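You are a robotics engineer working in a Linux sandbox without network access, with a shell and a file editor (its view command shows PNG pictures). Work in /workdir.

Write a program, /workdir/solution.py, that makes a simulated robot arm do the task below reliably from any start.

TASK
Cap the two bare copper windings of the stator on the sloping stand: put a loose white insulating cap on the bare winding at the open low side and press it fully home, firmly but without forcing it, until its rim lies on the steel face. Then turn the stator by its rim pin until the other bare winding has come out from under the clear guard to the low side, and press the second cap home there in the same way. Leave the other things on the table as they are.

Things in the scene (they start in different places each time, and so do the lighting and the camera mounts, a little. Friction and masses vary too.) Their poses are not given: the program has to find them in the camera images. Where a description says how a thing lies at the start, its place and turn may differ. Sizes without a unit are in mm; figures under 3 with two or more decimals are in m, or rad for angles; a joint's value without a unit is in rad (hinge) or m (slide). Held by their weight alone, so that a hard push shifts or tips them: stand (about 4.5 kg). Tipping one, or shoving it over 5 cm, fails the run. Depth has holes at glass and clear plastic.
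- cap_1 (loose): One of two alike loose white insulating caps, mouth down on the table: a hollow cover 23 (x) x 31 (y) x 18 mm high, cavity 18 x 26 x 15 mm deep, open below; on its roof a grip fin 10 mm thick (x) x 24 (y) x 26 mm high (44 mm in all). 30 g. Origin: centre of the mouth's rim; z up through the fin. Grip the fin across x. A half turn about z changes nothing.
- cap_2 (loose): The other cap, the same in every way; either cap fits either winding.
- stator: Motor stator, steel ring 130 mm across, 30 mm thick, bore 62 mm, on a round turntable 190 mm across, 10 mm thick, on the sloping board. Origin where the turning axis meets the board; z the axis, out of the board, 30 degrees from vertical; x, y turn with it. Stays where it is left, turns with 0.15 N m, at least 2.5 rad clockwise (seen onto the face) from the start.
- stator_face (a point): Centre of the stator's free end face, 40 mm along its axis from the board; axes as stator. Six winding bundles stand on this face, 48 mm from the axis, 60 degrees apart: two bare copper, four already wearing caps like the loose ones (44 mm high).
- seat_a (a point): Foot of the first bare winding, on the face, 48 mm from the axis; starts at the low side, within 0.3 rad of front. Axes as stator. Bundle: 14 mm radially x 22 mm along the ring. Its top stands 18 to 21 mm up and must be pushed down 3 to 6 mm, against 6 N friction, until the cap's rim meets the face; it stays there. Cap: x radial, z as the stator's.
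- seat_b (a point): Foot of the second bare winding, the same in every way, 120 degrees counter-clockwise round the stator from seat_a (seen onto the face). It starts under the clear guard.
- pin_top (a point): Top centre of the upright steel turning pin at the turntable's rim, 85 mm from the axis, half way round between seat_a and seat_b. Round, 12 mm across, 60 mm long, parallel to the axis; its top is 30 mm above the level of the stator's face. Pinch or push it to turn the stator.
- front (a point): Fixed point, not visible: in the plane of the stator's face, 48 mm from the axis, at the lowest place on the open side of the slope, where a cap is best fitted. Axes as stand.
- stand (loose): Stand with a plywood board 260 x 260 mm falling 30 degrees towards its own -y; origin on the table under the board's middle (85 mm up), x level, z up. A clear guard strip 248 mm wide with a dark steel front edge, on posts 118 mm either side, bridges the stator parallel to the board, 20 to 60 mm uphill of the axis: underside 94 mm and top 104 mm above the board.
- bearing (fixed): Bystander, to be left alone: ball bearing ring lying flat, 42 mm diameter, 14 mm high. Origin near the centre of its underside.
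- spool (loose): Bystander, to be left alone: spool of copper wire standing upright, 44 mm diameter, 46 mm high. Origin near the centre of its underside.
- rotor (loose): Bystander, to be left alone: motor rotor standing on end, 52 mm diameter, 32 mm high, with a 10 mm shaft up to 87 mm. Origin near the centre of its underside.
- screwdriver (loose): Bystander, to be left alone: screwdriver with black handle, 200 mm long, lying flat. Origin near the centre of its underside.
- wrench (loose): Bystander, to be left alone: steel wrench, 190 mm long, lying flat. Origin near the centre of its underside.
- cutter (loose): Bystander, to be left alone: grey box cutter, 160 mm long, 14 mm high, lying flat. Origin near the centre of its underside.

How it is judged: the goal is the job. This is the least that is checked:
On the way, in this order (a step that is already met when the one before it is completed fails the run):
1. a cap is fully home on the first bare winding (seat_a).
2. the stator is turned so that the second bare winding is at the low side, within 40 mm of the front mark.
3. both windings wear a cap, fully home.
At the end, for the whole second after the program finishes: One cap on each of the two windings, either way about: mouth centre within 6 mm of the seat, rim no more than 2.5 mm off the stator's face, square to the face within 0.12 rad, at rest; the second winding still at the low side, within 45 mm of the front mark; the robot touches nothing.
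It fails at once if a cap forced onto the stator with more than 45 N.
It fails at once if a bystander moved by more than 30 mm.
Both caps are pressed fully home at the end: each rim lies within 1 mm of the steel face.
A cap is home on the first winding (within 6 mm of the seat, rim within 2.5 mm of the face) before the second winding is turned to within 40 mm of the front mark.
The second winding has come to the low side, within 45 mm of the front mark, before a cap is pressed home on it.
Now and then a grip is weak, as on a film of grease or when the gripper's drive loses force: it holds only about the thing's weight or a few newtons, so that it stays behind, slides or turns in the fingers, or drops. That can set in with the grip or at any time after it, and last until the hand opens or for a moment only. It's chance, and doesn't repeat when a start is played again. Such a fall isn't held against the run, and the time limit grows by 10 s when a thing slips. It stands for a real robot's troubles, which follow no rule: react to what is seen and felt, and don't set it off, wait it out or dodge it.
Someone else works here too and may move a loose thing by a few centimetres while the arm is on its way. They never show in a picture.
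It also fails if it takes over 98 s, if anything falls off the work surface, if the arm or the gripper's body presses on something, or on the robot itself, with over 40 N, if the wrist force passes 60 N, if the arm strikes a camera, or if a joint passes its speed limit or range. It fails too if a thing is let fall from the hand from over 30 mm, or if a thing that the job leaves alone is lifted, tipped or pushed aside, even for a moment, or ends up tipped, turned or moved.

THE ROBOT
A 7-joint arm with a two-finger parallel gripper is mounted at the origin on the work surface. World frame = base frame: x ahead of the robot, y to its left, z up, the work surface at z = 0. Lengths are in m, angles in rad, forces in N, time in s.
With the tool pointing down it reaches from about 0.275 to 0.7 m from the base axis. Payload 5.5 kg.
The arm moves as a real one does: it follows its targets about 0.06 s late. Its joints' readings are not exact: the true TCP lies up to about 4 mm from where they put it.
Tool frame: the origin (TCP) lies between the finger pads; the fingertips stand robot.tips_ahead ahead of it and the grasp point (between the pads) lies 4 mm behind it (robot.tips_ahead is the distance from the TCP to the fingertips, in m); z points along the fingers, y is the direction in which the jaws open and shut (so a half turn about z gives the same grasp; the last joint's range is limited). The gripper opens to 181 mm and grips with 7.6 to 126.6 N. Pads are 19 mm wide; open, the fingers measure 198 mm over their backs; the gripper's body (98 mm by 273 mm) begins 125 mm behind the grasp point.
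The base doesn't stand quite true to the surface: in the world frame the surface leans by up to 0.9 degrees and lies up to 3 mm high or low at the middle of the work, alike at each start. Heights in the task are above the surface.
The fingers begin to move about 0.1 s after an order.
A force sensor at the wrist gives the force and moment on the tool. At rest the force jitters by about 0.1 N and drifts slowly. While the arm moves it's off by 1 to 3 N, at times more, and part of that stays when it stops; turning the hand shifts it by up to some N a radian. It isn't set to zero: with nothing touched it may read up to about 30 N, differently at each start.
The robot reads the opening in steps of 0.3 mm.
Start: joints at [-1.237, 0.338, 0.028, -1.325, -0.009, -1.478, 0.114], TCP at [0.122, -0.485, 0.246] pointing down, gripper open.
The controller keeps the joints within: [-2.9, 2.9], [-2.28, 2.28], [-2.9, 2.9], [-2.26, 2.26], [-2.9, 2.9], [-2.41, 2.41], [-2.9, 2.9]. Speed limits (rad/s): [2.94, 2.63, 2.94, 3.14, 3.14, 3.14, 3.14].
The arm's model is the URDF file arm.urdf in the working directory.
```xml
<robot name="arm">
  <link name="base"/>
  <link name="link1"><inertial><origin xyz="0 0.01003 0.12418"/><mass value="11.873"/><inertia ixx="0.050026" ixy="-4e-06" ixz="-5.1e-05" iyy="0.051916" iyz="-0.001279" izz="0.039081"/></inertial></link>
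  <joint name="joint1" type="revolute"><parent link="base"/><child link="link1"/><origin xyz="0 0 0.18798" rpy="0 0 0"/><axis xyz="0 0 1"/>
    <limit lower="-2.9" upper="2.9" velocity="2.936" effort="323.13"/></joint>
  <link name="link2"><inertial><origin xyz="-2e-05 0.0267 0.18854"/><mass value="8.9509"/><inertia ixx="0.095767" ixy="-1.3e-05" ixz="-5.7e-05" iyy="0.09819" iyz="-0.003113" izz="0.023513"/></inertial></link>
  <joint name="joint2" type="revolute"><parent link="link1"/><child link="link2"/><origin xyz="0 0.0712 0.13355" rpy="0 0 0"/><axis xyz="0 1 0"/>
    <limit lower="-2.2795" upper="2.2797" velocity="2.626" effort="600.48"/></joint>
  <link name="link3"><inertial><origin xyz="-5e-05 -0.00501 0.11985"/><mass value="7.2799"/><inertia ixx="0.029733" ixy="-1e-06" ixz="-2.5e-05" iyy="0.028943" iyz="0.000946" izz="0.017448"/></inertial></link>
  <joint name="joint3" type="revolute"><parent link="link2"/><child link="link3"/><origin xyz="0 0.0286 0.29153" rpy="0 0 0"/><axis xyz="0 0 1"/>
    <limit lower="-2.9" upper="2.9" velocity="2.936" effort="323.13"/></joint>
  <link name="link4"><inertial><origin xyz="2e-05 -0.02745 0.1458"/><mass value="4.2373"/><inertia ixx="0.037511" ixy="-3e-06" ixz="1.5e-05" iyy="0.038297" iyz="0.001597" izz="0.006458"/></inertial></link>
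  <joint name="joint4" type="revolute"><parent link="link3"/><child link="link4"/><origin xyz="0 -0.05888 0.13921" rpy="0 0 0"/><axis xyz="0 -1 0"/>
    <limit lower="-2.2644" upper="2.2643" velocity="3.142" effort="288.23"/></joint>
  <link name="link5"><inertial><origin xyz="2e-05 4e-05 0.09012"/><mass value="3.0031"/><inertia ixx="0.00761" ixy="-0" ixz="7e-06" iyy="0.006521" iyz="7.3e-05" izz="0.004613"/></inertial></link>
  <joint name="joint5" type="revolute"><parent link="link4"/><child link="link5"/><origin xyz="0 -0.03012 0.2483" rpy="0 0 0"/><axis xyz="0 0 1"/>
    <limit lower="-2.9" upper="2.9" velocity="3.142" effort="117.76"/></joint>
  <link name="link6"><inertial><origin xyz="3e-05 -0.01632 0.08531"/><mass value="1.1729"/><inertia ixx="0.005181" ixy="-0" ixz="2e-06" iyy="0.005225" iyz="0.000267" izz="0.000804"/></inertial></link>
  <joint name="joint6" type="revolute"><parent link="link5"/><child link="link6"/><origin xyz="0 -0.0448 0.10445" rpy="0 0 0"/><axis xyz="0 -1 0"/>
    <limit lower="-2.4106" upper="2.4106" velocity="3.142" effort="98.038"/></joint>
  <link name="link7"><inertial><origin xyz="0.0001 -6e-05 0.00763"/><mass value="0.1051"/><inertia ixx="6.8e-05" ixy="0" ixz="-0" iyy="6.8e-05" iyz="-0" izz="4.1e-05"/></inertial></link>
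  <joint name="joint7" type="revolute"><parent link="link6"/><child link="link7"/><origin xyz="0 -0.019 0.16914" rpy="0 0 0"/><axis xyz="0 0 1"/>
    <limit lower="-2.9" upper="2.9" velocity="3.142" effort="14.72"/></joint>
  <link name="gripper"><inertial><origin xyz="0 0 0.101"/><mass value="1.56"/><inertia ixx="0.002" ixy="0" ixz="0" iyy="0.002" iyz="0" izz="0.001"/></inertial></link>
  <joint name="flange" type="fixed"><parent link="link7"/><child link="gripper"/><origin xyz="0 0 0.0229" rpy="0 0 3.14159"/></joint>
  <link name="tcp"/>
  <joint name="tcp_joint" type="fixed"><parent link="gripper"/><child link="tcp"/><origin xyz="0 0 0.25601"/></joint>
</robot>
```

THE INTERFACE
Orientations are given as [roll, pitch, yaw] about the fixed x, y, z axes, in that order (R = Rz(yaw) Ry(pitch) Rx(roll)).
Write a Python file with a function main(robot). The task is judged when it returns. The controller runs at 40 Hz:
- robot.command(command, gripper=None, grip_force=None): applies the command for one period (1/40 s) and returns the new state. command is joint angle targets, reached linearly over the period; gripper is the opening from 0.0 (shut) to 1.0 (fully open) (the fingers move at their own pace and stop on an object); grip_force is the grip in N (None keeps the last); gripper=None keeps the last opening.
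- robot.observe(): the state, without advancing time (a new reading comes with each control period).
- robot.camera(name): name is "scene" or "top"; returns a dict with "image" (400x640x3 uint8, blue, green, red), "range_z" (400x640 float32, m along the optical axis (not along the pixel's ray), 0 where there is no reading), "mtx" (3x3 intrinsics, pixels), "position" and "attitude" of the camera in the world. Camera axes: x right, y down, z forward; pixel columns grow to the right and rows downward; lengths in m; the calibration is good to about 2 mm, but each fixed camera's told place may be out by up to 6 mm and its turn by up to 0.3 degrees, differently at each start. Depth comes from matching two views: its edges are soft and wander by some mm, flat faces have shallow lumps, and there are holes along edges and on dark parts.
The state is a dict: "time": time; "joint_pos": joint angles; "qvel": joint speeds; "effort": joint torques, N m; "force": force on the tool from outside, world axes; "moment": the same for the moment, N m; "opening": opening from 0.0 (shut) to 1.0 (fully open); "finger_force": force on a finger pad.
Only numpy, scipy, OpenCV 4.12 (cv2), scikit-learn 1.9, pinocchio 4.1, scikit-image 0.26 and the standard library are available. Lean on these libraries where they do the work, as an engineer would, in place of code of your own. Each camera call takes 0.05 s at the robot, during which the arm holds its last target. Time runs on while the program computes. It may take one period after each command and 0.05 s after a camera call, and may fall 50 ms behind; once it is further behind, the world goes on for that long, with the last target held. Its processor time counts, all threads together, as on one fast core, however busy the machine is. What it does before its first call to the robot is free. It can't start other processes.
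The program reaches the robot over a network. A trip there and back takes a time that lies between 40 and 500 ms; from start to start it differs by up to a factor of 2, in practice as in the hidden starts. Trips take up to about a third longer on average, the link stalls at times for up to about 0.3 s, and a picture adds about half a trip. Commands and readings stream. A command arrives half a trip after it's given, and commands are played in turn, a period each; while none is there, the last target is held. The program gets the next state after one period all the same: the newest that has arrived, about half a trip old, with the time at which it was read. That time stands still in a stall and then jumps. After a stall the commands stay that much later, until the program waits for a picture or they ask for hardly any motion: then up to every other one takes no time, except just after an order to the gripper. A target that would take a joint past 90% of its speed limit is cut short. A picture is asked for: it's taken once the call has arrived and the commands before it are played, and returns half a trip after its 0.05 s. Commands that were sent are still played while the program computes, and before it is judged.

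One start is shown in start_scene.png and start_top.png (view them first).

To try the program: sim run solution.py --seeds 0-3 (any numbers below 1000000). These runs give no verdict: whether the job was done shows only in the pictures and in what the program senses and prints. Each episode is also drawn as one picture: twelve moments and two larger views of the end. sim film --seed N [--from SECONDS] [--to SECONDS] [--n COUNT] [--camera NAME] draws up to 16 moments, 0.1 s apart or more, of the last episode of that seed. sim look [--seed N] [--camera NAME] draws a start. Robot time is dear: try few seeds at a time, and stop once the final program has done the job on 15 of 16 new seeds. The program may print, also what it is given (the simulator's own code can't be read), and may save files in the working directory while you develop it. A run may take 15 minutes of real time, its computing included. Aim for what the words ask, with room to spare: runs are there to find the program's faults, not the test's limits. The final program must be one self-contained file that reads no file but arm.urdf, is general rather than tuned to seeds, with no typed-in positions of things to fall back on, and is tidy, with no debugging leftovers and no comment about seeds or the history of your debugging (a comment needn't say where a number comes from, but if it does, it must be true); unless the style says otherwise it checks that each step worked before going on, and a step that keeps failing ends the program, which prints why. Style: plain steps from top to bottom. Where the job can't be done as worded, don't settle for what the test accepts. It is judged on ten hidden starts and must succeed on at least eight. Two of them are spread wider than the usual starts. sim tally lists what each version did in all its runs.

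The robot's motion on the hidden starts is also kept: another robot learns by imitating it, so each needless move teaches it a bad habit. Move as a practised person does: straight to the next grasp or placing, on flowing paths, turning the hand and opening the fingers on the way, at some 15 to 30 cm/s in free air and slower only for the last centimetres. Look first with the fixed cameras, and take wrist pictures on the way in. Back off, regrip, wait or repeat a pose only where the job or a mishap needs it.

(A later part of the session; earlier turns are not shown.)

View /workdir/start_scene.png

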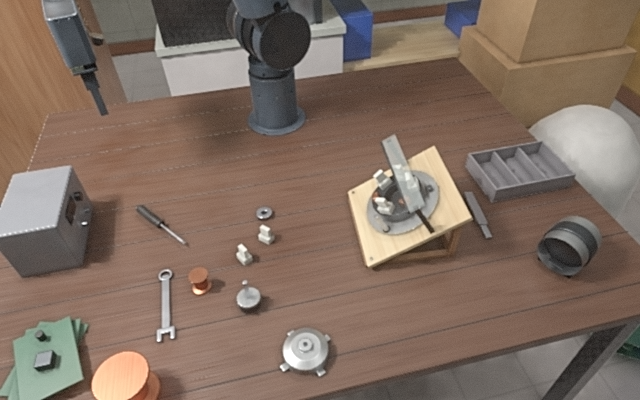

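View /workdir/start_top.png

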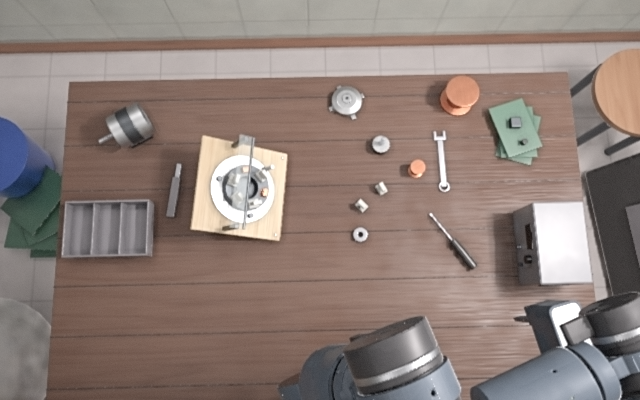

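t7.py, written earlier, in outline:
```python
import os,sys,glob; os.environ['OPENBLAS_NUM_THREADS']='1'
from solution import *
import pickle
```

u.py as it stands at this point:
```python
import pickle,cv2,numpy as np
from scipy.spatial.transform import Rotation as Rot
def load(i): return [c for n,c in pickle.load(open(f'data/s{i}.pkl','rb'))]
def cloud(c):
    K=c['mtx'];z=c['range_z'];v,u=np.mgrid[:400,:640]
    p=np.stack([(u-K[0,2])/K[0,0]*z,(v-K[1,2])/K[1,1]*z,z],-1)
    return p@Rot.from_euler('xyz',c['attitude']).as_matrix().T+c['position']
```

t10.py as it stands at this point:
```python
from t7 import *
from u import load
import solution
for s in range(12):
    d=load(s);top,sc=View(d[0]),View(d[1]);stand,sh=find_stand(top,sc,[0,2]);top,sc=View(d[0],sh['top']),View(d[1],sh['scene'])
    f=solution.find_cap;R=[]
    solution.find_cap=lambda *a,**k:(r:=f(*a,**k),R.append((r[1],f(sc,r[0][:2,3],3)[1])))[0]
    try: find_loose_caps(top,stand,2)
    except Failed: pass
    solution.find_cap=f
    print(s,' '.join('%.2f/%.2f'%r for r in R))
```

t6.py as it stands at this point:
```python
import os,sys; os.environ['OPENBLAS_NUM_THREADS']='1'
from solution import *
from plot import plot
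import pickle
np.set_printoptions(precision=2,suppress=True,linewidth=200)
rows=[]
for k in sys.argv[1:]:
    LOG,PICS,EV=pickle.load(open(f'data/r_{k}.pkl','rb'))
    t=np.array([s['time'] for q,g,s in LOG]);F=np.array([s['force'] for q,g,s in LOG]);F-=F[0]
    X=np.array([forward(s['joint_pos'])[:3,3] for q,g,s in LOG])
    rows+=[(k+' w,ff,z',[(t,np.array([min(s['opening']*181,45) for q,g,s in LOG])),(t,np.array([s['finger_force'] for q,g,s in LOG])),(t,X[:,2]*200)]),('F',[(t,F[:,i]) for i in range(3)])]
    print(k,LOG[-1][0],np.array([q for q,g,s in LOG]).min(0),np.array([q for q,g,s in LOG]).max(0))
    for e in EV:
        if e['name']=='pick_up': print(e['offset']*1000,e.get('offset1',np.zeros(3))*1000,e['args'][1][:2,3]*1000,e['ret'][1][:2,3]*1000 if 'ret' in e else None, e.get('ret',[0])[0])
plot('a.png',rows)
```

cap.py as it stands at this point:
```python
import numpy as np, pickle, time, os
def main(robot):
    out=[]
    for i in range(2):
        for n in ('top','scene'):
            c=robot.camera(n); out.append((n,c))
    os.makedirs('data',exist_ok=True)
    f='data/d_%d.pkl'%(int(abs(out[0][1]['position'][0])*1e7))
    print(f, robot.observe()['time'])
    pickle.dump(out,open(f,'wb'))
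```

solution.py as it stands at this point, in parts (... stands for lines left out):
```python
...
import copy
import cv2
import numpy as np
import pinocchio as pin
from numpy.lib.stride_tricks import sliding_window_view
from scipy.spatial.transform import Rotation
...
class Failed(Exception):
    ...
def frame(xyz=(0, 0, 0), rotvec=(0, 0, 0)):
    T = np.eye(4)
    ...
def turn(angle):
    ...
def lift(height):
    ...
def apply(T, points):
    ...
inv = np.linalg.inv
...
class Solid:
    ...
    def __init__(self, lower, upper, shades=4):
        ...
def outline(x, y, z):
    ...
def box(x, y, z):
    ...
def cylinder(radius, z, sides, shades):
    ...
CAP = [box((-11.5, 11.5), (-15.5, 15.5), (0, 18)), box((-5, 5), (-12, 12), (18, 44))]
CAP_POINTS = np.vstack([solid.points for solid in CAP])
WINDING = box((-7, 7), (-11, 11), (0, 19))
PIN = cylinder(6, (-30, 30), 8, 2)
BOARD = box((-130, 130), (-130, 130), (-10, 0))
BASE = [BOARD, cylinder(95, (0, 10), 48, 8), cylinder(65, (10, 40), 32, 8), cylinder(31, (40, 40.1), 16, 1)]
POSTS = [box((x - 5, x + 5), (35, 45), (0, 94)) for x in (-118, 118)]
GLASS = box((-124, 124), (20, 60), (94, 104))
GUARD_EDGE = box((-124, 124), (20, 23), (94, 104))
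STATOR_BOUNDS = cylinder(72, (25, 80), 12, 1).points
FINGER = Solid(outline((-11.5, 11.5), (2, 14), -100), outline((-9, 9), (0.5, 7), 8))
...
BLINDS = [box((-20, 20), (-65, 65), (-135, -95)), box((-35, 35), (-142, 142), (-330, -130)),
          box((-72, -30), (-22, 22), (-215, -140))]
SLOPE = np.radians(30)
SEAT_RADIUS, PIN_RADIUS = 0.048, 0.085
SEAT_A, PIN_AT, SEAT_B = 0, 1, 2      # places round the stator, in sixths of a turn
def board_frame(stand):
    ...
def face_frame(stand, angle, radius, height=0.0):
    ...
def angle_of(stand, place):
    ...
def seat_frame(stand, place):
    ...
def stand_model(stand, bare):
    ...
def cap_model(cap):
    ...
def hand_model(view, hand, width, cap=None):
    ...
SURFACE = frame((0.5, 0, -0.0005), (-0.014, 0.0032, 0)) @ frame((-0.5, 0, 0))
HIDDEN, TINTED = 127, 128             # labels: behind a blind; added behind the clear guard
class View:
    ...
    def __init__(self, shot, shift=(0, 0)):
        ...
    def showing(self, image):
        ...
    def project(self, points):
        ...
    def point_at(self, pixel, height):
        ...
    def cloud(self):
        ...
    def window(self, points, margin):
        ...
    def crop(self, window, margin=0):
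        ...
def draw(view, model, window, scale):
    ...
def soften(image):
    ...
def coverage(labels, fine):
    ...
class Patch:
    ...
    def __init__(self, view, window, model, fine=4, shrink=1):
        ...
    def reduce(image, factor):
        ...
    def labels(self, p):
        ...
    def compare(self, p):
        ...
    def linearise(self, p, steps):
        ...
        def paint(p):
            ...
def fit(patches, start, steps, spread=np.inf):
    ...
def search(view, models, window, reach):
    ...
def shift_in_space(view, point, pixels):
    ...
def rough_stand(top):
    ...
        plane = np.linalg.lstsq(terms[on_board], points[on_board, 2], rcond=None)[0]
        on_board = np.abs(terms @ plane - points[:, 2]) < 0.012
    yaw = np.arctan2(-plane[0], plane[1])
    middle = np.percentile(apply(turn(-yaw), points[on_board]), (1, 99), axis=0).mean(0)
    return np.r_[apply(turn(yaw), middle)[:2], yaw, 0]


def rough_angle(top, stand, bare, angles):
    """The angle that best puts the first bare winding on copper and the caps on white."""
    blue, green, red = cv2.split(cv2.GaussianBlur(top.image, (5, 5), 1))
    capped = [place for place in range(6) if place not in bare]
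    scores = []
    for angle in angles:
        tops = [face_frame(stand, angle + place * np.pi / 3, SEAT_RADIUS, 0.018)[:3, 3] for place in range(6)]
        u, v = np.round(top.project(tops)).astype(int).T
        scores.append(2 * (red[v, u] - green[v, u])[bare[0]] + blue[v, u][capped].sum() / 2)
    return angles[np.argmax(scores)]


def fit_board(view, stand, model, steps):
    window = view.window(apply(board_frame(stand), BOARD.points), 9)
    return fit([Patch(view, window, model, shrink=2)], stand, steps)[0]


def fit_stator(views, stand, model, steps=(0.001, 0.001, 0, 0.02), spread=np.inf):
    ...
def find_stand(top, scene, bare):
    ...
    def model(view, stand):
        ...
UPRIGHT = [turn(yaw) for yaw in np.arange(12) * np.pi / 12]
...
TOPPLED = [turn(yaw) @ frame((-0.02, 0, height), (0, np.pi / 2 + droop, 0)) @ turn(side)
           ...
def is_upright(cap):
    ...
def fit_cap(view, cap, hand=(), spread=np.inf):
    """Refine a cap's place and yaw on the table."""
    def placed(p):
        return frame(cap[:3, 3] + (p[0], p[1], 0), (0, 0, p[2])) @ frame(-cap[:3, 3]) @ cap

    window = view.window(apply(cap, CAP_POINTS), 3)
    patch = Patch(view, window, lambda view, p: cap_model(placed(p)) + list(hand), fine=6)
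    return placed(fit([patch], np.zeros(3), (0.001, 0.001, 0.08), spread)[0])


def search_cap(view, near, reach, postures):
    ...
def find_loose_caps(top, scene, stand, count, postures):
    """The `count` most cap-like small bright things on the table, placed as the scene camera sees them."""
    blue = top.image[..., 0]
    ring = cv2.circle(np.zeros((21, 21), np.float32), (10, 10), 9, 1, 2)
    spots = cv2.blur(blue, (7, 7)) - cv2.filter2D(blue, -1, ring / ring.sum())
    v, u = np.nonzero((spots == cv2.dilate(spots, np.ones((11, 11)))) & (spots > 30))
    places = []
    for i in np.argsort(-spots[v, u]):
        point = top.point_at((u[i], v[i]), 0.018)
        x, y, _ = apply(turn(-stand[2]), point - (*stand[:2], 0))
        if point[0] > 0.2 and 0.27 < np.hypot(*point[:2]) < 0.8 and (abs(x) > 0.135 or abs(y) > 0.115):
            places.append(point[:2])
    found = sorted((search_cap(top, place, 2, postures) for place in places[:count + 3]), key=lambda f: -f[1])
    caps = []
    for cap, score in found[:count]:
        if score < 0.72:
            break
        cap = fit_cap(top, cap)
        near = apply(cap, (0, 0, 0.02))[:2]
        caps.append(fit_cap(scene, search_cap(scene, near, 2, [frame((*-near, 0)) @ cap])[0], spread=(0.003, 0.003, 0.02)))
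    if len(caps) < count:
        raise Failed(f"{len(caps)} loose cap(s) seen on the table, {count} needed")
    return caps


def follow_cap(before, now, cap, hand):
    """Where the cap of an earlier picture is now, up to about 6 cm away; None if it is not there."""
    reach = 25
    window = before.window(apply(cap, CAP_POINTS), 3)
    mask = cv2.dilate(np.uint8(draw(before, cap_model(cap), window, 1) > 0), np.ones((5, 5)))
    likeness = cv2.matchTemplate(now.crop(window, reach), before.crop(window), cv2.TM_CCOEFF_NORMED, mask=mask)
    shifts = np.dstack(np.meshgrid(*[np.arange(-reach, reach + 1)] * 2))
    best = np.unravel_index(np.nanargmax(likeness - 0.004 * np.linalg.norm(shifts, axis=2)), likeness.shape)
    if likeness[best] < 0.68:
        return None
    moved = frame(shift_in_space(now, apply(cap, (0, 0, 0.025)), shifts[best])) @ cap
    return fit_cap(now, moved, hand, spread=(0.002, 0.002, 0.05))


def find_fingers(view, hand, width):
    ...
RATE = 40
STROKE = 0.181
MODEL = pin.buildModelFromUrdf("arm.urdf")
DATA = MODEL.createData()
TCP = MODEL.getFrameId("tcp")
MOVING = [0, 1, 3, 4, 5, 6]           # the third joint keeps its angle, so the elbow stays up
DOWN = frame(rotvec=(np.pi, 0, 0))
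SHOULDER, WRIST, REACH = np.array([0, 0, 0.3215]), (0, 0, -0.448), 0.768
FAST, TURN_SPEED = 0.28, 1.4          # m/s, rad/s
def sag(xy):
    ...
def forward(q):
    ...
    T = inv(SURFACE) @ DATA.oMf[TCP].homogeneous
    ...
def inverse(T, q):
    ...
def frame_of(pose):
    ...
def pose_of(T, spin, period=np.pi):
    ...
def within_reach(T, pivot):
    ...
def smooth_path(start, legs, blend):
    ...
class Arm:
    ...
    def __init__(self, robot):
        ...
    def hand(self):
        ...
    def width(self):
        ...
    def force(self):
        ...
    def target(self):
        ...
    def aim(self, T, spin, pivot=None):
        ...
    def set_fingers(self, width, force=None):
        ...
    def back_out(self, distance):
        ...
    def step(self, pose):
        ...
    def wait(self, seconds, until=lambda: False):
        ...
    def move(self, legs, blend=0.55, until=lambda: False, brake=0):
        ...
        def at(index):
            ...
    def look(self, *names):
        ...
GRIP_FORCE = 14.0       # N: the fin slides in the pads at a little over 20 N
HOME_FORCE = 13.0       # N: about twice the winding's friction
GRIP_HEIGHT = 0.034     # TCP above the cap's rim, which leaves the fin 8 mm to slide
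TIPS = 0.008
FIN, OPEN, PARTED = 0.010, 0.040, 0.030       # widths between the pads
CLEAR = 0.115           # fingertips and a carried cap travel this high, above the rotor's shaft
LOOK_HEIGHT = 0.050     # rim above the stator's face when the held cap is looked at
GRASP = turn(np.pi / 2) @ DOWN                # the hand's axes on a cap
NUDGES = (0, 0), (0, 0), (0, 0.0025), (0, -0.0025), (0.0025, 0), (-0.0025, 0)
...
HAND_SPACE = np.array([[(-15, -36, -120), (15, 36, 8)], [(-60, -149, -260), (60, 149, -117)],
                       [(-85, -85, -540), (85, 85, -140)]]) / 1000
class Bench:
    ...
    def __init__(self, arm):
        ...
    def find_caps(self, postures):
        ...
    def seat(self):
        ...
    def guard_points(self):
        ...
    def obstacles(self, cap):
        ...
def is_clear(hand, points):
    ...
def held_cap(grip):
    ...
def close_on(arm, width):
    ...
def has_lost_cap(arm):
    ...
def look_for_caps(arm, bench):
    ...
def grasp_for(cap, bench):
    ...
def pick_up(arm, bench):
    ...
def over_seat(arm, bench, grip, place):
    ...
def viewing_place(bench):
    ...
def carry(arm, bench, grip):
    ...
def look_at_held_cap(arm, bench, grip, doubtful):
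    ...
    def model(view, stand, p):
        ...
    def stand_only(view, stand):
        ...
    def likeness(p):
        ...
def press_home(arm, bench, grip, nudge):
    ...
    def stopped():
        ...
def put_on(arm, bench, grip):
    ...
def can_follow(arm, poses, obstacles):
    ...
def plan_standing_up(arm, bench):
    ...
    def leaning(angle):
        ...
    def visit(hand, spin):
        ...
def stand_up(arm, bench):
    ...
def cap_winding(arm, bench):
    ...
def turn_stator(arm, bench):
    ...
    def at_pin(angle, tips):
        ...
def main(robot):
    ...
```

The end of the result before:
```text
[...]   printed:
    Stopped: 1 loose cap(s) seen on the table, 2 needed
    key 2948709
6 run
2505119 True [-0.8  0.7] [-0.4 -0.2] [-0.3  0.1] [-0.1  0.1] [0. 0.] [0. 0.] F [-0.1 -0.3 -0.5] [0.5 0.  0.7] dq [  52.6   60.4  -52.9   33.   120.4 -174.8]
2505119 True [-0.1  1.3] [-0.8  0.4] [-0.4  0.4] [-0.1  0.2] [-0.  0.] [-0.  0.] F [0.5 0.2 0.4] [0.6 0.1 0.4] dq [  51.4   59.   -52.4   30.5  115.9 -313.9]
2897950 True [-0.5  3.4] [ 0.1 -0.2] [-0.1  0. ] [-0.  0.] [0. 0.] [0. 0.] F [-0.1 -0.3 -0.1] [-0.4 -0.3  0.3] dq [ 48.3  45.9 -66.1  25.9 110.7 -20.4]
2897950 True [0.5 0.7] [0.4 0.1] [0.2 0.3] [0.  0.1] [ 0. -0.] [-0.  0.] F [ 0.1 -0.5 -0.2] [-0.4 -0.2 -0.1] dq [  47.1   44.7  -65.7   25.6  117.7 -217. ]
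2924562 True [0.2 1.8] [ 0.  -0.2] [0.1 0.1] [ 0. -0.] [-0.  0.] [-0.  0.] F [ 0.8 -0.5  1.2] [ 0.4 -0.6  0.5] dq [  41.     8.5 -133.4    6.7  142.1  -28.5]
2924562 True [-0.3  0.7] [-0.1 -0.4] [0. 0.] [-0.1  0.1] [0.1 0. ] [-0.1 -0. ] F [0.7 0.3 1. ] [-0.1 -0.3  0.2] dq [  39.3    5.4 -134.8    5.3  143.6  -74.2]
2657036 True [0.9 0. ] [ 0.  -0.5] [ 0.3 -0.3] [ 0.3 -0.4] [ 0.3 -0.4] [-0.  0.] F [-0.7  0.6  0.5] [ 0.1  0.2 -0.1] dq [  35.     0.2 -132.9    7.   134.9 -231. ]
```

```bash
cd /workdir; cat > t12.py <<'E'
from t7 import *
import solution
ims=[]
for k in ('2739525','2948709'):
    LOG,PICS,EV=pickle.load(open(f'data/r_{k}.pkl','rb'));ims.append(np.hstack([p[1]['image'] for p in PICS[:2]]))
    top,sc=View(PICS[0][1]),View(PICS[1][1])
    f=solution.fit;solution.fit=lambda *a:(r:=f(*a),print(np.array(a[1])*1000,r[0]*1000,np.array(r[1])*100))[0]
    g=solution.search_cap;solution.search_cap=lambda *a:(r:=g(*a),print(a[1]*1000,r[1]))[0]
    try: 
        st,sh=find_stand(top,sc,[0,2]); find_loose_caps(View(top.shot,sh['top']),View(sc.shot,sh['scene']),st,2,UPRIGHT)
    except Failed as e: print(e)
    solution.fit=f;solution.search_cap=g
LOG,PICS,EV=pickle.load(open(f'data/r_2657036.pkl','rb'))
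e=[e for e in EV if e['name']=='pick_up'][1];ims.append(np.hstack([PICS[e['p0']][1]['image'],PICS[e['p0']+2][1]['image']]))
cv2.imwrite('b.png',cv2.resize(np.vstack(ims),None,fx=1.5,fy=1.5))
E
python t12.py; sed -i "/for e in EV:/,/pick_up/d" t6.py; python t6.py 2924562 2657036 2897950
```

View /workdir/b.png

View /workdir/a.png

```text
[ 645.1  330.8 -214.8  600. ] [ 643.5  329.1 -190.9  458.2] [16.8]
[ 643.5  329.1 -190.9  458.2] [ 643.8  329.1 -190.9  442.7] [24.5]
[ 643.8  329.1 -190.9  442.7] [ 643.7  329.1 -190.9  442.7] [30.4]
[ 643.7  329.1 -190.9  442.7] [ 647.4  329.8 -190.9  440.7] [50.2]
the stator's model does not match the pictures
[505.7 257.4 215.3 200. ] [508.1 256.5 221.2  10.7] [83.]
[508.1 256.5 221.2  10.7] [508.  255.2 221.2  17.9] [76.3]
[508.  255.2 221.2  17.9] [508.3 254.  221.2  17.9] [92.5]
[508.3 254.  221.2  17.9] [506.5 254.1 221.2  14.7] [92.6]
[ 511.7 -315.6] 0.8057186
[ 663.6 -178.9] 0.4865841
[ 572.9 -156.7] 0.71731544
[ 541.5 -366.2] 0.49566966
[ 574.2 -364.7] 0.4789223
[0. 0. 0.] [-1.9 -1.2 30.5] [78.7]
[ 506.8 -310.9] 0.9297799
[0. 0. 0.] [ 0.1  0.6 31.6] [93.7]
1 loose cap(s) seen on the table, 2 needed
2924562 [-0.3   0.8   0.03 -0.81  0.46 -1.7  -0.32] [-1.24  0.18  0.03 -2.01 -0.04 -1.72 -0.36] [-0.15  0.98  0.03 -0.59  0.48 -0.72  2.13]
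2657036 [-1.24  0.34  0.03 -1.33 -0.01 -1.48  0.11] [-1.24  0.24  0.03 -1.62 -0.04 -1.75 -0.67] [-0.16  0.95  0.03 -0.61  0.46 -1.    2.03]
2897950 [-0.19  0.44  0.03 -1.41  0.51 -1.34 -0.16] [-1.24  0.3   0.03 -1.77 -0.04 -1.48 -0.19] [-0.08  0.73  0.03 -1.14  0.58 -1.06  2.39]
```

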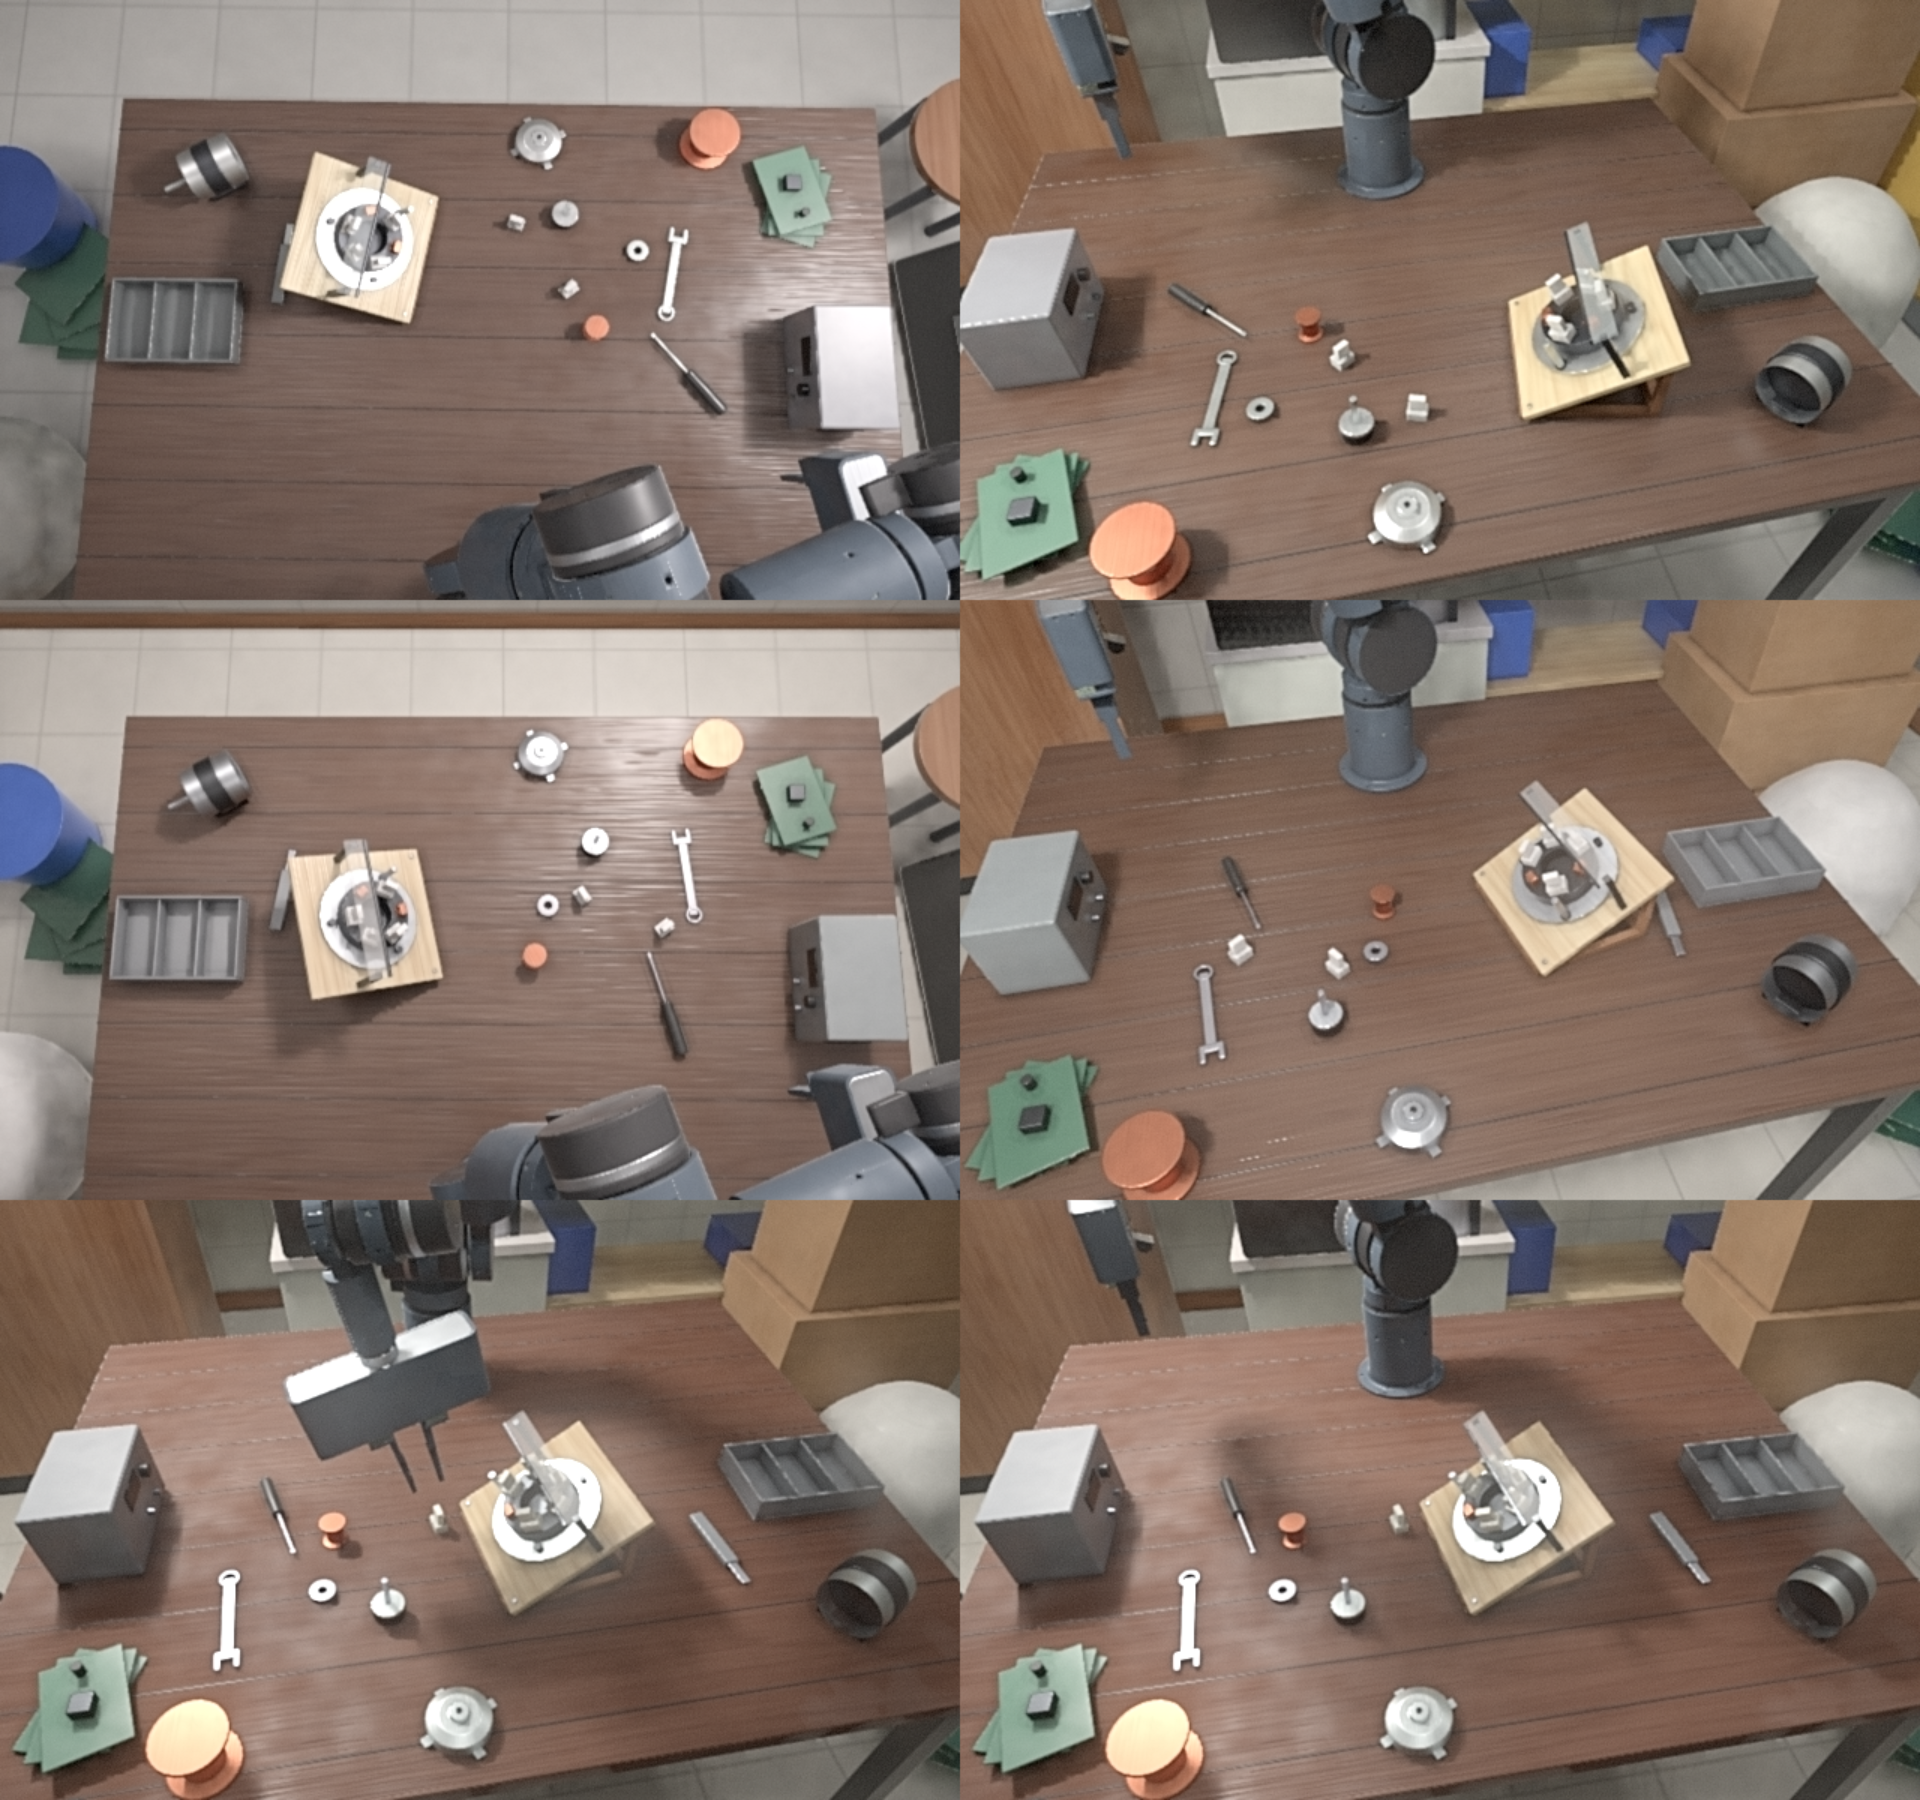

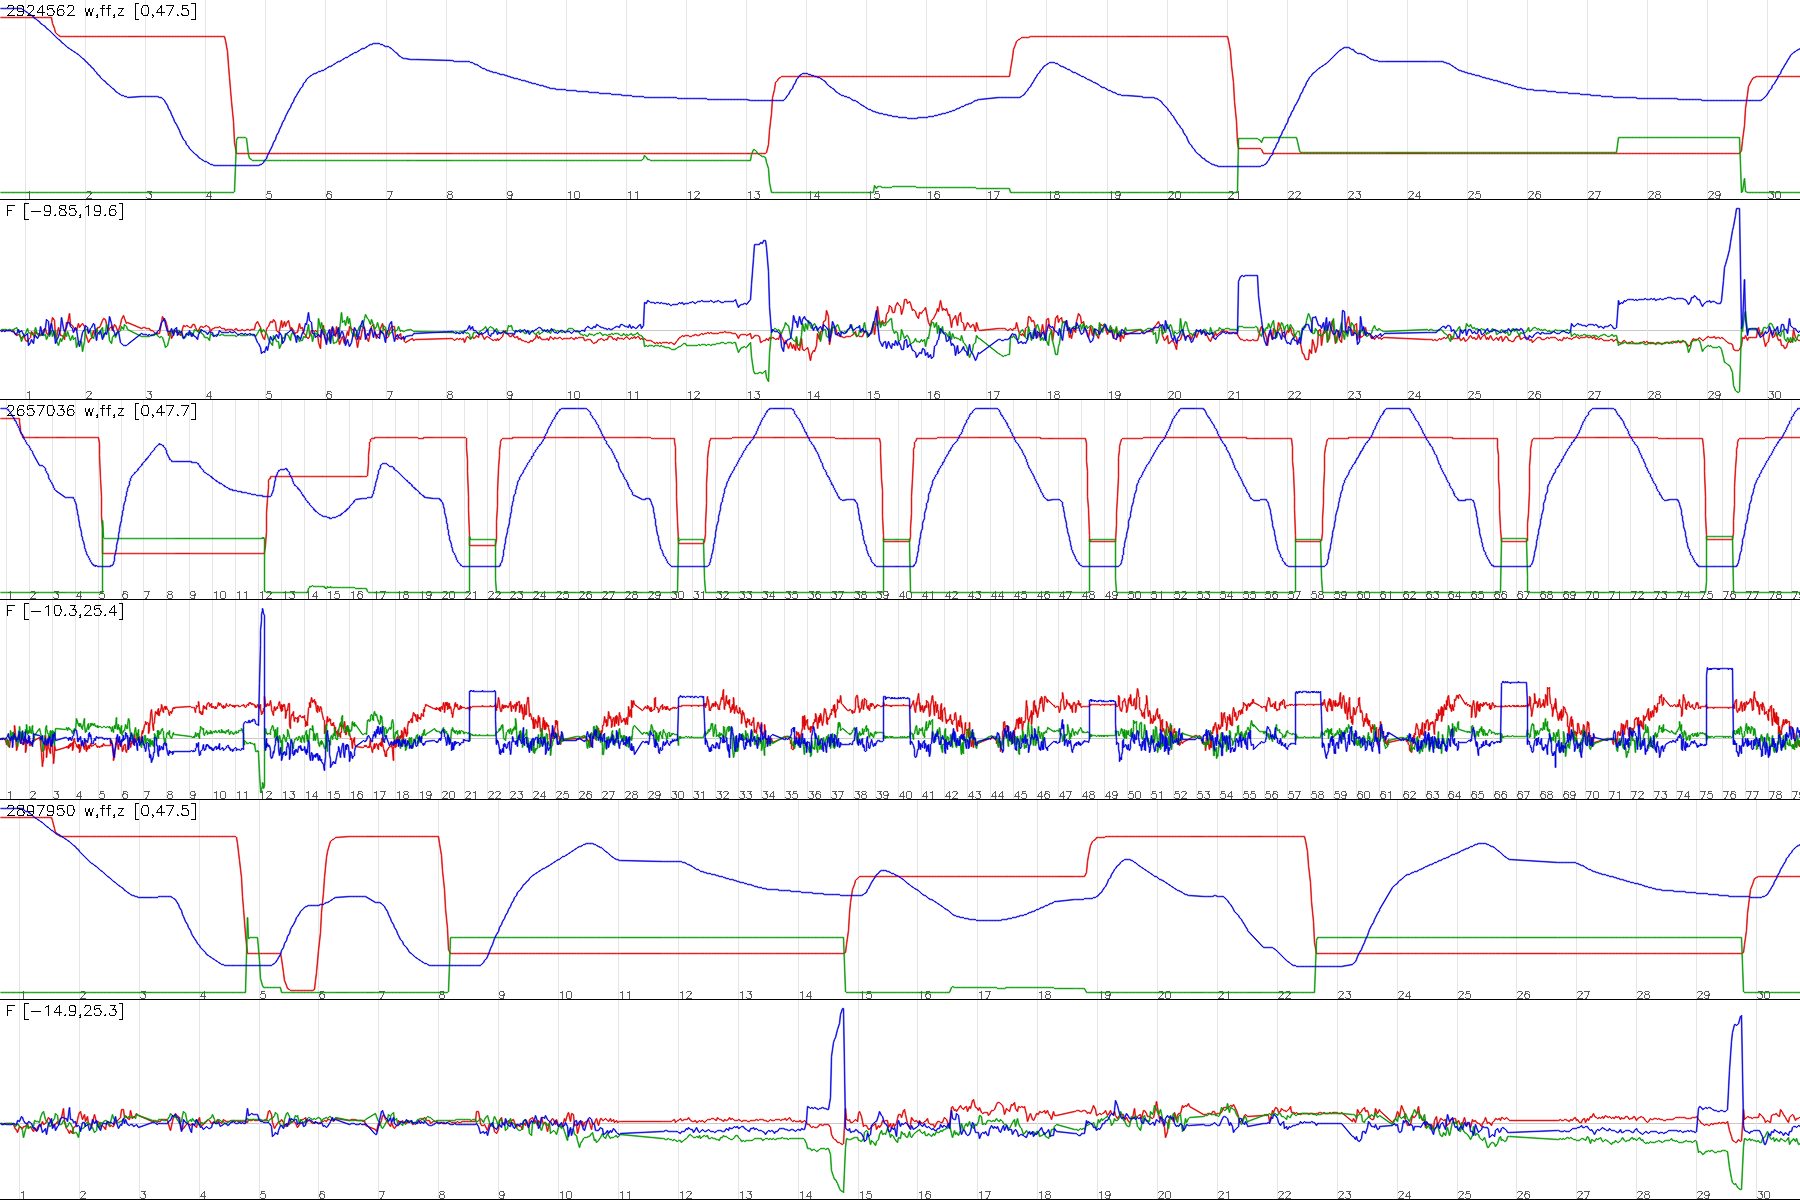

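```bash
cd /workdir; sed -i 's/for i in range(2)/for i in range(1)/' cap.py; sim run cap.py --seeds 100-139 > log1.txt; i=100; for f in $(grep -o 'data/d_.*pkl' log1.txt); do mv $f data/s$i.pkl; i=$((i+1)); done
python - <<'E'
import pickle
for k,s in (('2739525',12),('2897950',13),('2948709',14)):
    P=pickle.load(open(f'data/r_{k}.pkl','rb'))[1];pickle.dump([p[:2] for p in P[:2]],open(f'data/s{s}.pkl','wb'))
s=open('solution.py').read()
a=s.index("def rough_angle"); b=s.index("def fit_board")
s=s[:a]+'''def rough_angle(top, stand, bare, angles):
    """The angle of the stator that puts its bare windings where the picture is most coppery."""
    _, green, red = cv2.split(cv2.GaussianBlur(top.image, (7, 7), 1.5))
    tops = [[face_frame(stand, angle + place * np.pi / 3, SEAT_RADIUS, 0.015)[:3, 3] for place in bare] for angle in angles]
    u, v = np.moveaxis(np.round(top.project(tops)).astype(int), -1, 0)
    return angles[np.argmax((red - green)[v, u].sum(1))]


'''+s[b:]
s=s.replace('''    found = sorted((search_cap(top, place, 2, postures) for place in places[:count + 3]), key=lambda f: -f[1])
    caps = []
    for cap, score in found[:count]:
        if score < 0.72:
            break
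        cap = fit_cap(top, cap)
        near = apply(cap, (0, 0, 0.02))[:2]
        caps.append(fit_cap(scene, search_cap(scene, near, 2, [frame((*-near, 0)) @ cap])[0], spread=(0.003, 0.003, 0.02)))
''','''    found = []
    for place in places[:count + 6]:
        cap, score = search_cap(top, place, 2, postures)
        if score > 0.55:
            cap, top_score = fit_cap(top, cap)
            near = apply(cap, (0, 0, 0.02))[:2]
            cap, _ = search_cap(scene, near, 2, [frame((*-near, 0)) @ cap])
            cap, scene_score = fit_cap(scene, cap, spread=(0.003, 0.003, 0.02))
            found.append((top_score + scene_score, cap))
    caps = [cap for score, cap in sorted(found, key=lambda f: -f[0])[:count] if score > 1.35]
''')
s=s.replace('''    return placed(fit([patch], np.zeros(3), (0.001, 0.001, 0.08), spread)[0])''','''    p, (score,) = fit([patch], np.zeros(3), (0.001, 0.001, 0.08), spread)
    return placed(p), score''').replace('''spread=(0.002, 0.002, 0.05))''','''spread=(0.002, 0.002, 0.05))[0]''').replace("Refine a cap's place and yaw on the table.","Refine a cap's place and yaw on the table; returns its frame and score.")
open('solution.py','w').write(s)
E
cat > t10.py <<'E'
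from t7 import *
from u import load
import solution,time
f=solution.fit;R=[];solution.fit=lambda *a:(r:=f(*a),R.append((np.array(a[1]),r[0],r[1][0])))[0]
ims=[]
for s in list(range(15))+list(range(100,140)):
    d=load(s);top,sc=View(d[0]),View(d[1]);R.clear();t=time.time()
    try:
        stand,sh=find_stand(top,sc,[0,2]);top,sc=View(d[0],sh['top']),View(d[1],sh['scene'])
        print(s,np.round(stand*1000),'rough',np.round((R[0][0]-R[1][1])*1000),'coarse',np.round((R[2][1]-R[3][1])*1000)[:2],'d',np.round(sh['top']*2000),'%.2f %.2f'%(R[1][2],R[3][2]),end=' | ')
        caps=find_loose_caps(top,sc,stand,2,UPRIGHT)
        print(' '.join('%.2f+%.2f'%(a[2],b[2]) for a,b in zip(R[4::2],R[5::2])),[np.round(c[:2,3]*100).astype(int).tolist() for c in caps],'%.2f'%(time.time()-t))
    except Failed as e: print(s,'FAIL',e,[round(r[2],2) for r in R])
E
python t10.py
```

```text
0 [ 558.   77. -288.   99.] rough [ -2.   2. -17.  64.] coarse [ 3. -0.] d [-5.  2.] 0.85 0.85 | 0.95+0.87 0.97+0.90 0.59+0.46 0.46+0.26 [[56, -28], [44, -18]] 0.55
1 [ 477.  284.  273. -147.] rough [ -2.   6. -12. -12.] coarse [ 3. -1.] d [12. -9.] 0.84 0.89 | 0.95+0.85 0.93+0.86 [[69, -19], [51, -6]] 0.59
2 [ 487.   74. -248.   -1.] rough [-3.  1. 23. 41.] coarse [ 5. -1.] d [-7.  2.] 0.87 0.89 | 0.93+0.90 0.95+0.90 0.67+0.37 0.60+0.54 [[55, -21], [63, -19]] 0.44
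3 [ 599.   93.   54. -260.] rough [  0.   6. -48. 103.] coarse [-0.  0.] d [3. 4.] 0.82 0.89 | 0.91+0.94 0.90+0.92 [[44, -10], [46, -21]] 0.59
4 [ 542.  137. -254.   -0.] rough [  2.  12.   2. -40.] coarse [ 3. -0.] d [-4.  1.] 0.85 0.77 | 0.84+0.65 0.91+0.66 0.71+0.51 [[69, -15], [46, -15]] 0.67
5 [ 569.  289. -129. -278.] rough [-1.  3.  6. 39.] coarse [2. 0.] d [-0. -2.] 0.85 0.88 | 0.91+0.85 0.86+0.86 0.48+0.08 [[45, -17], [46, -3]] 0.44
6 [517. 234. -75. 193.] rough [  0.   5. -13.  48.] coarse [1. 0.] d [-1. -1.] 0.85 0.77 | 0.91+0.50 0.96+0.90 0.73+0.20 [[69, -13], [45, -22]] 0.48
7 [ 496.  270. -156. -159.] rough [-1.  1. -6. 75.] coarse [0. 0.] d [-2.  5.] 0.83 0.89 | 0.91+0.96 0.81+0.95 0.52+0.11 [[39, -23], [57, -12]] 0.48
8 [558. 108. 172. 134.] rough [-2. -1. 21. 65.] coarse [-6. -2.] d [12.  1.] 0.91 0.77 | 0.93+0.89 0.94+0.86 0.86+0.57 [[49, -7], [52, -16]] 0.62
9 [630. 110. 167.  54.] rough [-3.  1.  4. 74.] coarse [3. 2.] d [-8. -0.] 0.89 0.86 | 0.94+0.89 0.96+0.87 0.61+0.61 [[56, -20], [49, -8]] 0.54
10 [ 659.  167. -211.  -45.] rough [  2.   4.  47. -33.] coarse [ 1. -0.] d [7. 2.] 0.86 0.89 | 0.93+0.86 0.94+0.76 0.77+0.48 0.59+0.33 0.45+0.43 [[51, -19], [46, -14]] 0.56
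11 [ 568.  117. -282. -211.] rough [  4.   8. -21. -31.] coarse [ 0. -0.] d [ 6. -8.] 0.90 0.87 | 0.82+0.66 0.91+0.76 0.56+0.61 0.60+0.54 [[70, -14], [41, -30]] 0.57
12 FAIL the stator's model does not match the pictures [np.float64(0.15), np.float64(0.27), np.float64(0.26), np.float64(0.5)]
13 [ 545.  199. -140. -269.] rough [ -1.   2. -11. 113.] coarse [3. 1.] d [-6. -6.] 0.83 0.89 | 0.90+0.88 0.96+0.84 [[54, -24], [61, -13]] 0.54
14 [507. 255. 222.  14.] rough [ -2.   2.  -7. -14.] coarse [ 2. -0.] d [-1. -1.] 0.76 0.93 | 0.79+0.94 0.68+0.96 [[51, -31], [57, -15]] 0.43
100 [ 609.  184. -278.  191.] rough [  4.   8. -12. -70.] coarse [ 2. -1.] d [ 6. 13.] 0.77 0.90 | 0.93+0.75 0.94+0.86 0.56+0.36 0.49+0.39 [[42, -16], [50, -7]] 0.70
101 [ 638.  105.   56. -156.] rough [-3.  2.  6. 42.] coarse [2. 0.] d [1. 0.] 0.91 0.83 | 0.94+0.93 0.91+0.85 [[46, -2], [52, -20]] 0.45
102 FAIL the stator's model does not match the pictures [np.float64(0.19), np.float64(0.26), np.float64(0.2), np.float64(0.43)]
103 [602. 240. 223. 121.] rough [ -0.   7.  22. -82.] coarse [1. 0.] d [  2. -17.] 0.86 0.89 | 0.91+0.75 0.96+0.87 0.75+0.12 [[54, -37], [47, 2]] 0.62
104 [ 623.  222. -222. -108.] rough [ -2.   3.  33. -16.] coarse [-6.  0.] d [14. -4.] 0.84 0.90 | 0.88+0.81 0.92+0.91 [[53, 2], [66, -8]] 0.68
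105 [ 524.  304.    1. -101.] rough [  0.   5.  -4. -17.] coarse [ 9. -1.] d [-17.  -6.] 0.79 0.89 | 0.90+0.92 0.80+0.94 [[63, -26], [52, -8]] 0.79
106 [571. 140. -17. 175.] rough [-3.  6.  4. 70.] coarse [3. 1.] d [-5.  5.] 0.87 0.90 | 0.94+0.87 0.95+0.91 0.72+0.36 0.71+0.43 [[45, -15], [59, -25]] 0.60
107 [582. 169. 145. -64.] rough [ -2.   4. -21.  25.] coarse [1. 0.] d [11.  4.] 0.89 0.83 | 0.92+0.75 0.91+0.92 0.68+0.22 0.76+0.31 [[58, -8], [51, -26]] 0.69
108 [ 634.  121.  -87. -185.] rough [ 2.  8.  5. 22.] coarse [ 0. -0.] d [-3.  5.] 0.85 0.90 | 0.90+0.96 0.86+0.96 0.57+0.81 [[47, -32], [68, -23]] 0.51
109 [ 461.  230. -100.    3.] rough [  1.   8. -18.   1.] coarse [-9.  1.] d [ 5. 14.] 0.86 0.92 | 0.94+0.85 0.93+0.62 0.56+0.04 [[54, -36], [57, -18]] 0.74
110 [ 653.   80.    5. -182.] rough [ -4.   1. -24. -18.] coarse [1. 1.] d [18. -1.] 0.91 0.92 | 0.83+0.86 0.82+0.88 [[58, -13], [61, -17]] 0.69
111 [598. 206.  91.  83.] rough [ -3.   5.   7. -39.] coarse [2. 0.] d [-4.  7.] 0.91 0.79 | 0.86+0.74 0.81+0.68 [[52, -13], [59, -35]] 0.58
112 [ 519.  189. -281. -263.] rough [  2.   7.  -4. -12.] coarse [-0. -0.] d [  6. -12.] 0.83 0.90 | 0.85+0.95 0.88+0.94 0.62+0.54 [[61, -28], [56, -9]] 0.76
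113 [573. 158.  67. -70.] rough [ -3.   2. -29.  31.] coarse [4. 2.] d [-11.  -1.] 0.84 0.77 | 0.90+0.59 0.90+0.69 0.60+0.59 [[68, -23], [61, -17]] 0.65
114 [577. 245. 126.   3.] rough [ -2.   6. -33.  79.] coarse [ 0. -0.] d [-2. 15.] 0.77 0.87 | 0.92+0.87 0.89+0.94 0.51+0.09 [[46, -28], [66, -26]] 0.61
115 [ 484.   70.  193. -299.] rough [ -4.   6.  -3. 104.] coarse [ 0. -0.] d [ 4. -4.] 0.87 0.91 | 0.81+0.90 0.83+0.95 0.70+0.25 [[68, -2], [58, -16]] 0.48
116 [520. 133. 271. -49.] rough [ -3.   2. -21.  54.] coarse [1. 2.] d [  7. -12.] 0.87 0.88 | 0.93+0.84 0.95+0.83 0.65+0.47 [[59, -21], [49, -16]] 0.60
117 [507. 252. -87. -46.] rough [ -2.   1.  -7. -34.] coarse [ 1. -1.] d [-3. -6.] 0.74 0.93 | 0.85+0.95 0.69+0.92 [[47, 1], [61, -20]] 0.42
118 [ 490.  259. -171.  -39.] rough [ -3.   2.  31. -38.] coarse [ 2. -0.] d [ 2. -8.] 0.80 0.91 | 0.96+0.91 0.95+0.91 [[62, -26], [58, -32]] 0.49
119 [ 565.  290. -214.   76.] rough [-1. -0. -3. 44.] coarse [3. 0.] d [-7. -7.] 0.86 0.87 | 0.90+0.64 0.96+0.88 [[65, -6], [40, -23]] 0.54
120 [565.  93.  90.  -5.] rough [ -0.   2. -28.  86.] coarse [1. 0.] d [1. 6.] 0.89 0.83 | 0.93+0.87 0.92+0.91 0.81+0.53 0.50+0.22 [[65, -28], [61, -19]] 0.56
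121 [465.  49.  46.  -6.] rough [-2.  7.  7.  8.] coarse [ 0. -1.] d [ 7. 10.] 0.78 0.90 | 0.91+0.95 0.90+0.94 0.70+0.17 0.61+0.56 [[56, -25], [45, -27]] 0.58
122 [ 615.  235. -169.  105.] rough [-1.  2. 20. 20.] coarse [-1.  0.] d [11.  3.] 0.73 0.88 | 0.95+0.96 0.87+0.92 0.66+0.17 [[58, -28], [51, -2]] 0.58
123 [ 469.  109. -182. -214.] rough [ -0.   5. -11. -23.] coarse [-0. -0.] d [-6. -0.] 0.82 0.91 | 0.94+0.95 0.85+0.90 0.55+0.34 0.61+0.77 0.41+0.41 [[50, -29], [60, -17]] 0.69
124 [579.  88. 147.  25.] rough [-3. -1. -4. 58.] coarse [ 3. -0.] d [-12.  10.] 0.89 0.85 | 0.91+0.89 0.90+0.90 [[68, -15], [42, -18]] 0.62
125 [ 534.  146. -189. -254.] rough [-1.  4. 24. 16.] coarse [1. 0.] d [ 6. -4.] 0.85 0.90 | 0.94+0.88 0.94+0.88 0.63+0.47 [[48, -14], [66, -11]] 0.48
126 [ 559.  285.  287. -241.] rough [ -1.   9.  19. -37.] coarse [-0. -0.] d [2. 8.] 0.81 0.94 | 0.77+0.97 0.83+0.96 [[52, -20], [47, -5]] 0.52
127 [ 522.   93.  246. -140.] rough [-2. -1. -3. 55.] coarse [6. 1.] d [-13.   0.] 0.90 0.93 | 0.90+0.97 0.90+0.96 [[65, -29], [51, -9]] 0.52
128 [ 536.  213.  -54. -262.] rough [-2.  1. 13. 24.] coarse [0. 1.] d [ 2. -2.] 0.88 0.82 | 0.91+0.67 0.96+0.84 0.64+0.45 [[64, -18], [43, -18]] 0.48
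129 [521. 176. 238.  89.] rough [-1.  3.  1. -7.] coarse [ 2. -1.] d [  7. -10.] 0.90 0.69 | 0.89+0.74 0.90+0.84 [[38, -20], [43, -25]] 0.51
130 [457. 196. -57.  75.] rough [-1.  1. 15.  8.] coarse [5. 1.] d [-8. -2.] 0.86 0.89 | 0.90+0.78 0.93+0.85 0.67+0.40 0.64+0.49 [[55, -28], [40, -19]] 0.51
131 [ 579.  124. -212. -267.] rough [  0.   5.  10. -49.] coarse [ 0. -0.] d [4. 0.] 0.88 0.85 | 0.87+0.57 0.84+0.72 0.63+0.54 [[49, -17], [60, -23]] 0.49
132 [598. 143. 234. 116.] rough [ -1.   3. -17. 123.] coarse [3. 1.] d [-2.  1.] 0.83 0.86 | 0.93+0.84 0.90+0.89 0.72+0.57 [[62, -33], [62, -16]] 0.58
133 [541. 252.  47.  -2.] rough [ -2.   2. -30.  49.] coarse [1. 0.] d [ 4. -3.] 0.85 0.85 | 0.93+0.86 0.94+0.81 0.50+0.04 [[44, -14], [70, -6]] 0.48
134 [ 568.  230.  169. -144.] rough [   0.    8.   -8. -100.] coarse [ 2. -1.] d [2. 7.] 0.88 0.91 | 0.92+0.90 0.74+0.90 [[57, -17], [43, -27]] 0.58
135 [ 512.  218.  297. -195.] rough [ -2.   8.  -3. -42.] coarse [-7.  0.] d [5. 8.] 0.84 0.81 | 0.95+0.93 0.92+0.86 0.70+0.49 0.55+0.33 [[54, -34], [65, -2]] 0.72
136 [544. 233. -80. 117.] rough [-0.  3. 15.  2.] coarse [ 2. -0.] d [ 2. -9.] 0.85 0.79 | 0.95+0.83 0.88+0.80 0.61+0.19 0.45+0.35 [[54, -34], [48, -10]] 0.57
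137 [614. 155.  73. -68.] rough [ -4.   3.   9. -10.] coarse [ 0. -0.] d [  1. -10.] 0.88 0.94 | 0.88+0.82 0.87+0.97 0.67+0.03 [[51, -29], [56, -21]] 0.53
138 [560. 165. 270. 129.] rough [-5.  1. -8. 70.] coarse [1. 0.] d [-6. -0.] 0.81 0.87 | 0.89+0.85 0.93+0.85 0.68+0.56 [[52, -20], [57, -9]] 0.61
139 [ 548.  272. -250.  164.] rough [ 0.  3. -1. 34.] coarse [ 1. -1.] d [-2.  8.] 0.84 0.90 | 0.93+0.96 0.92+0.96 [[42, 3], [57, -20]] 0.50
```

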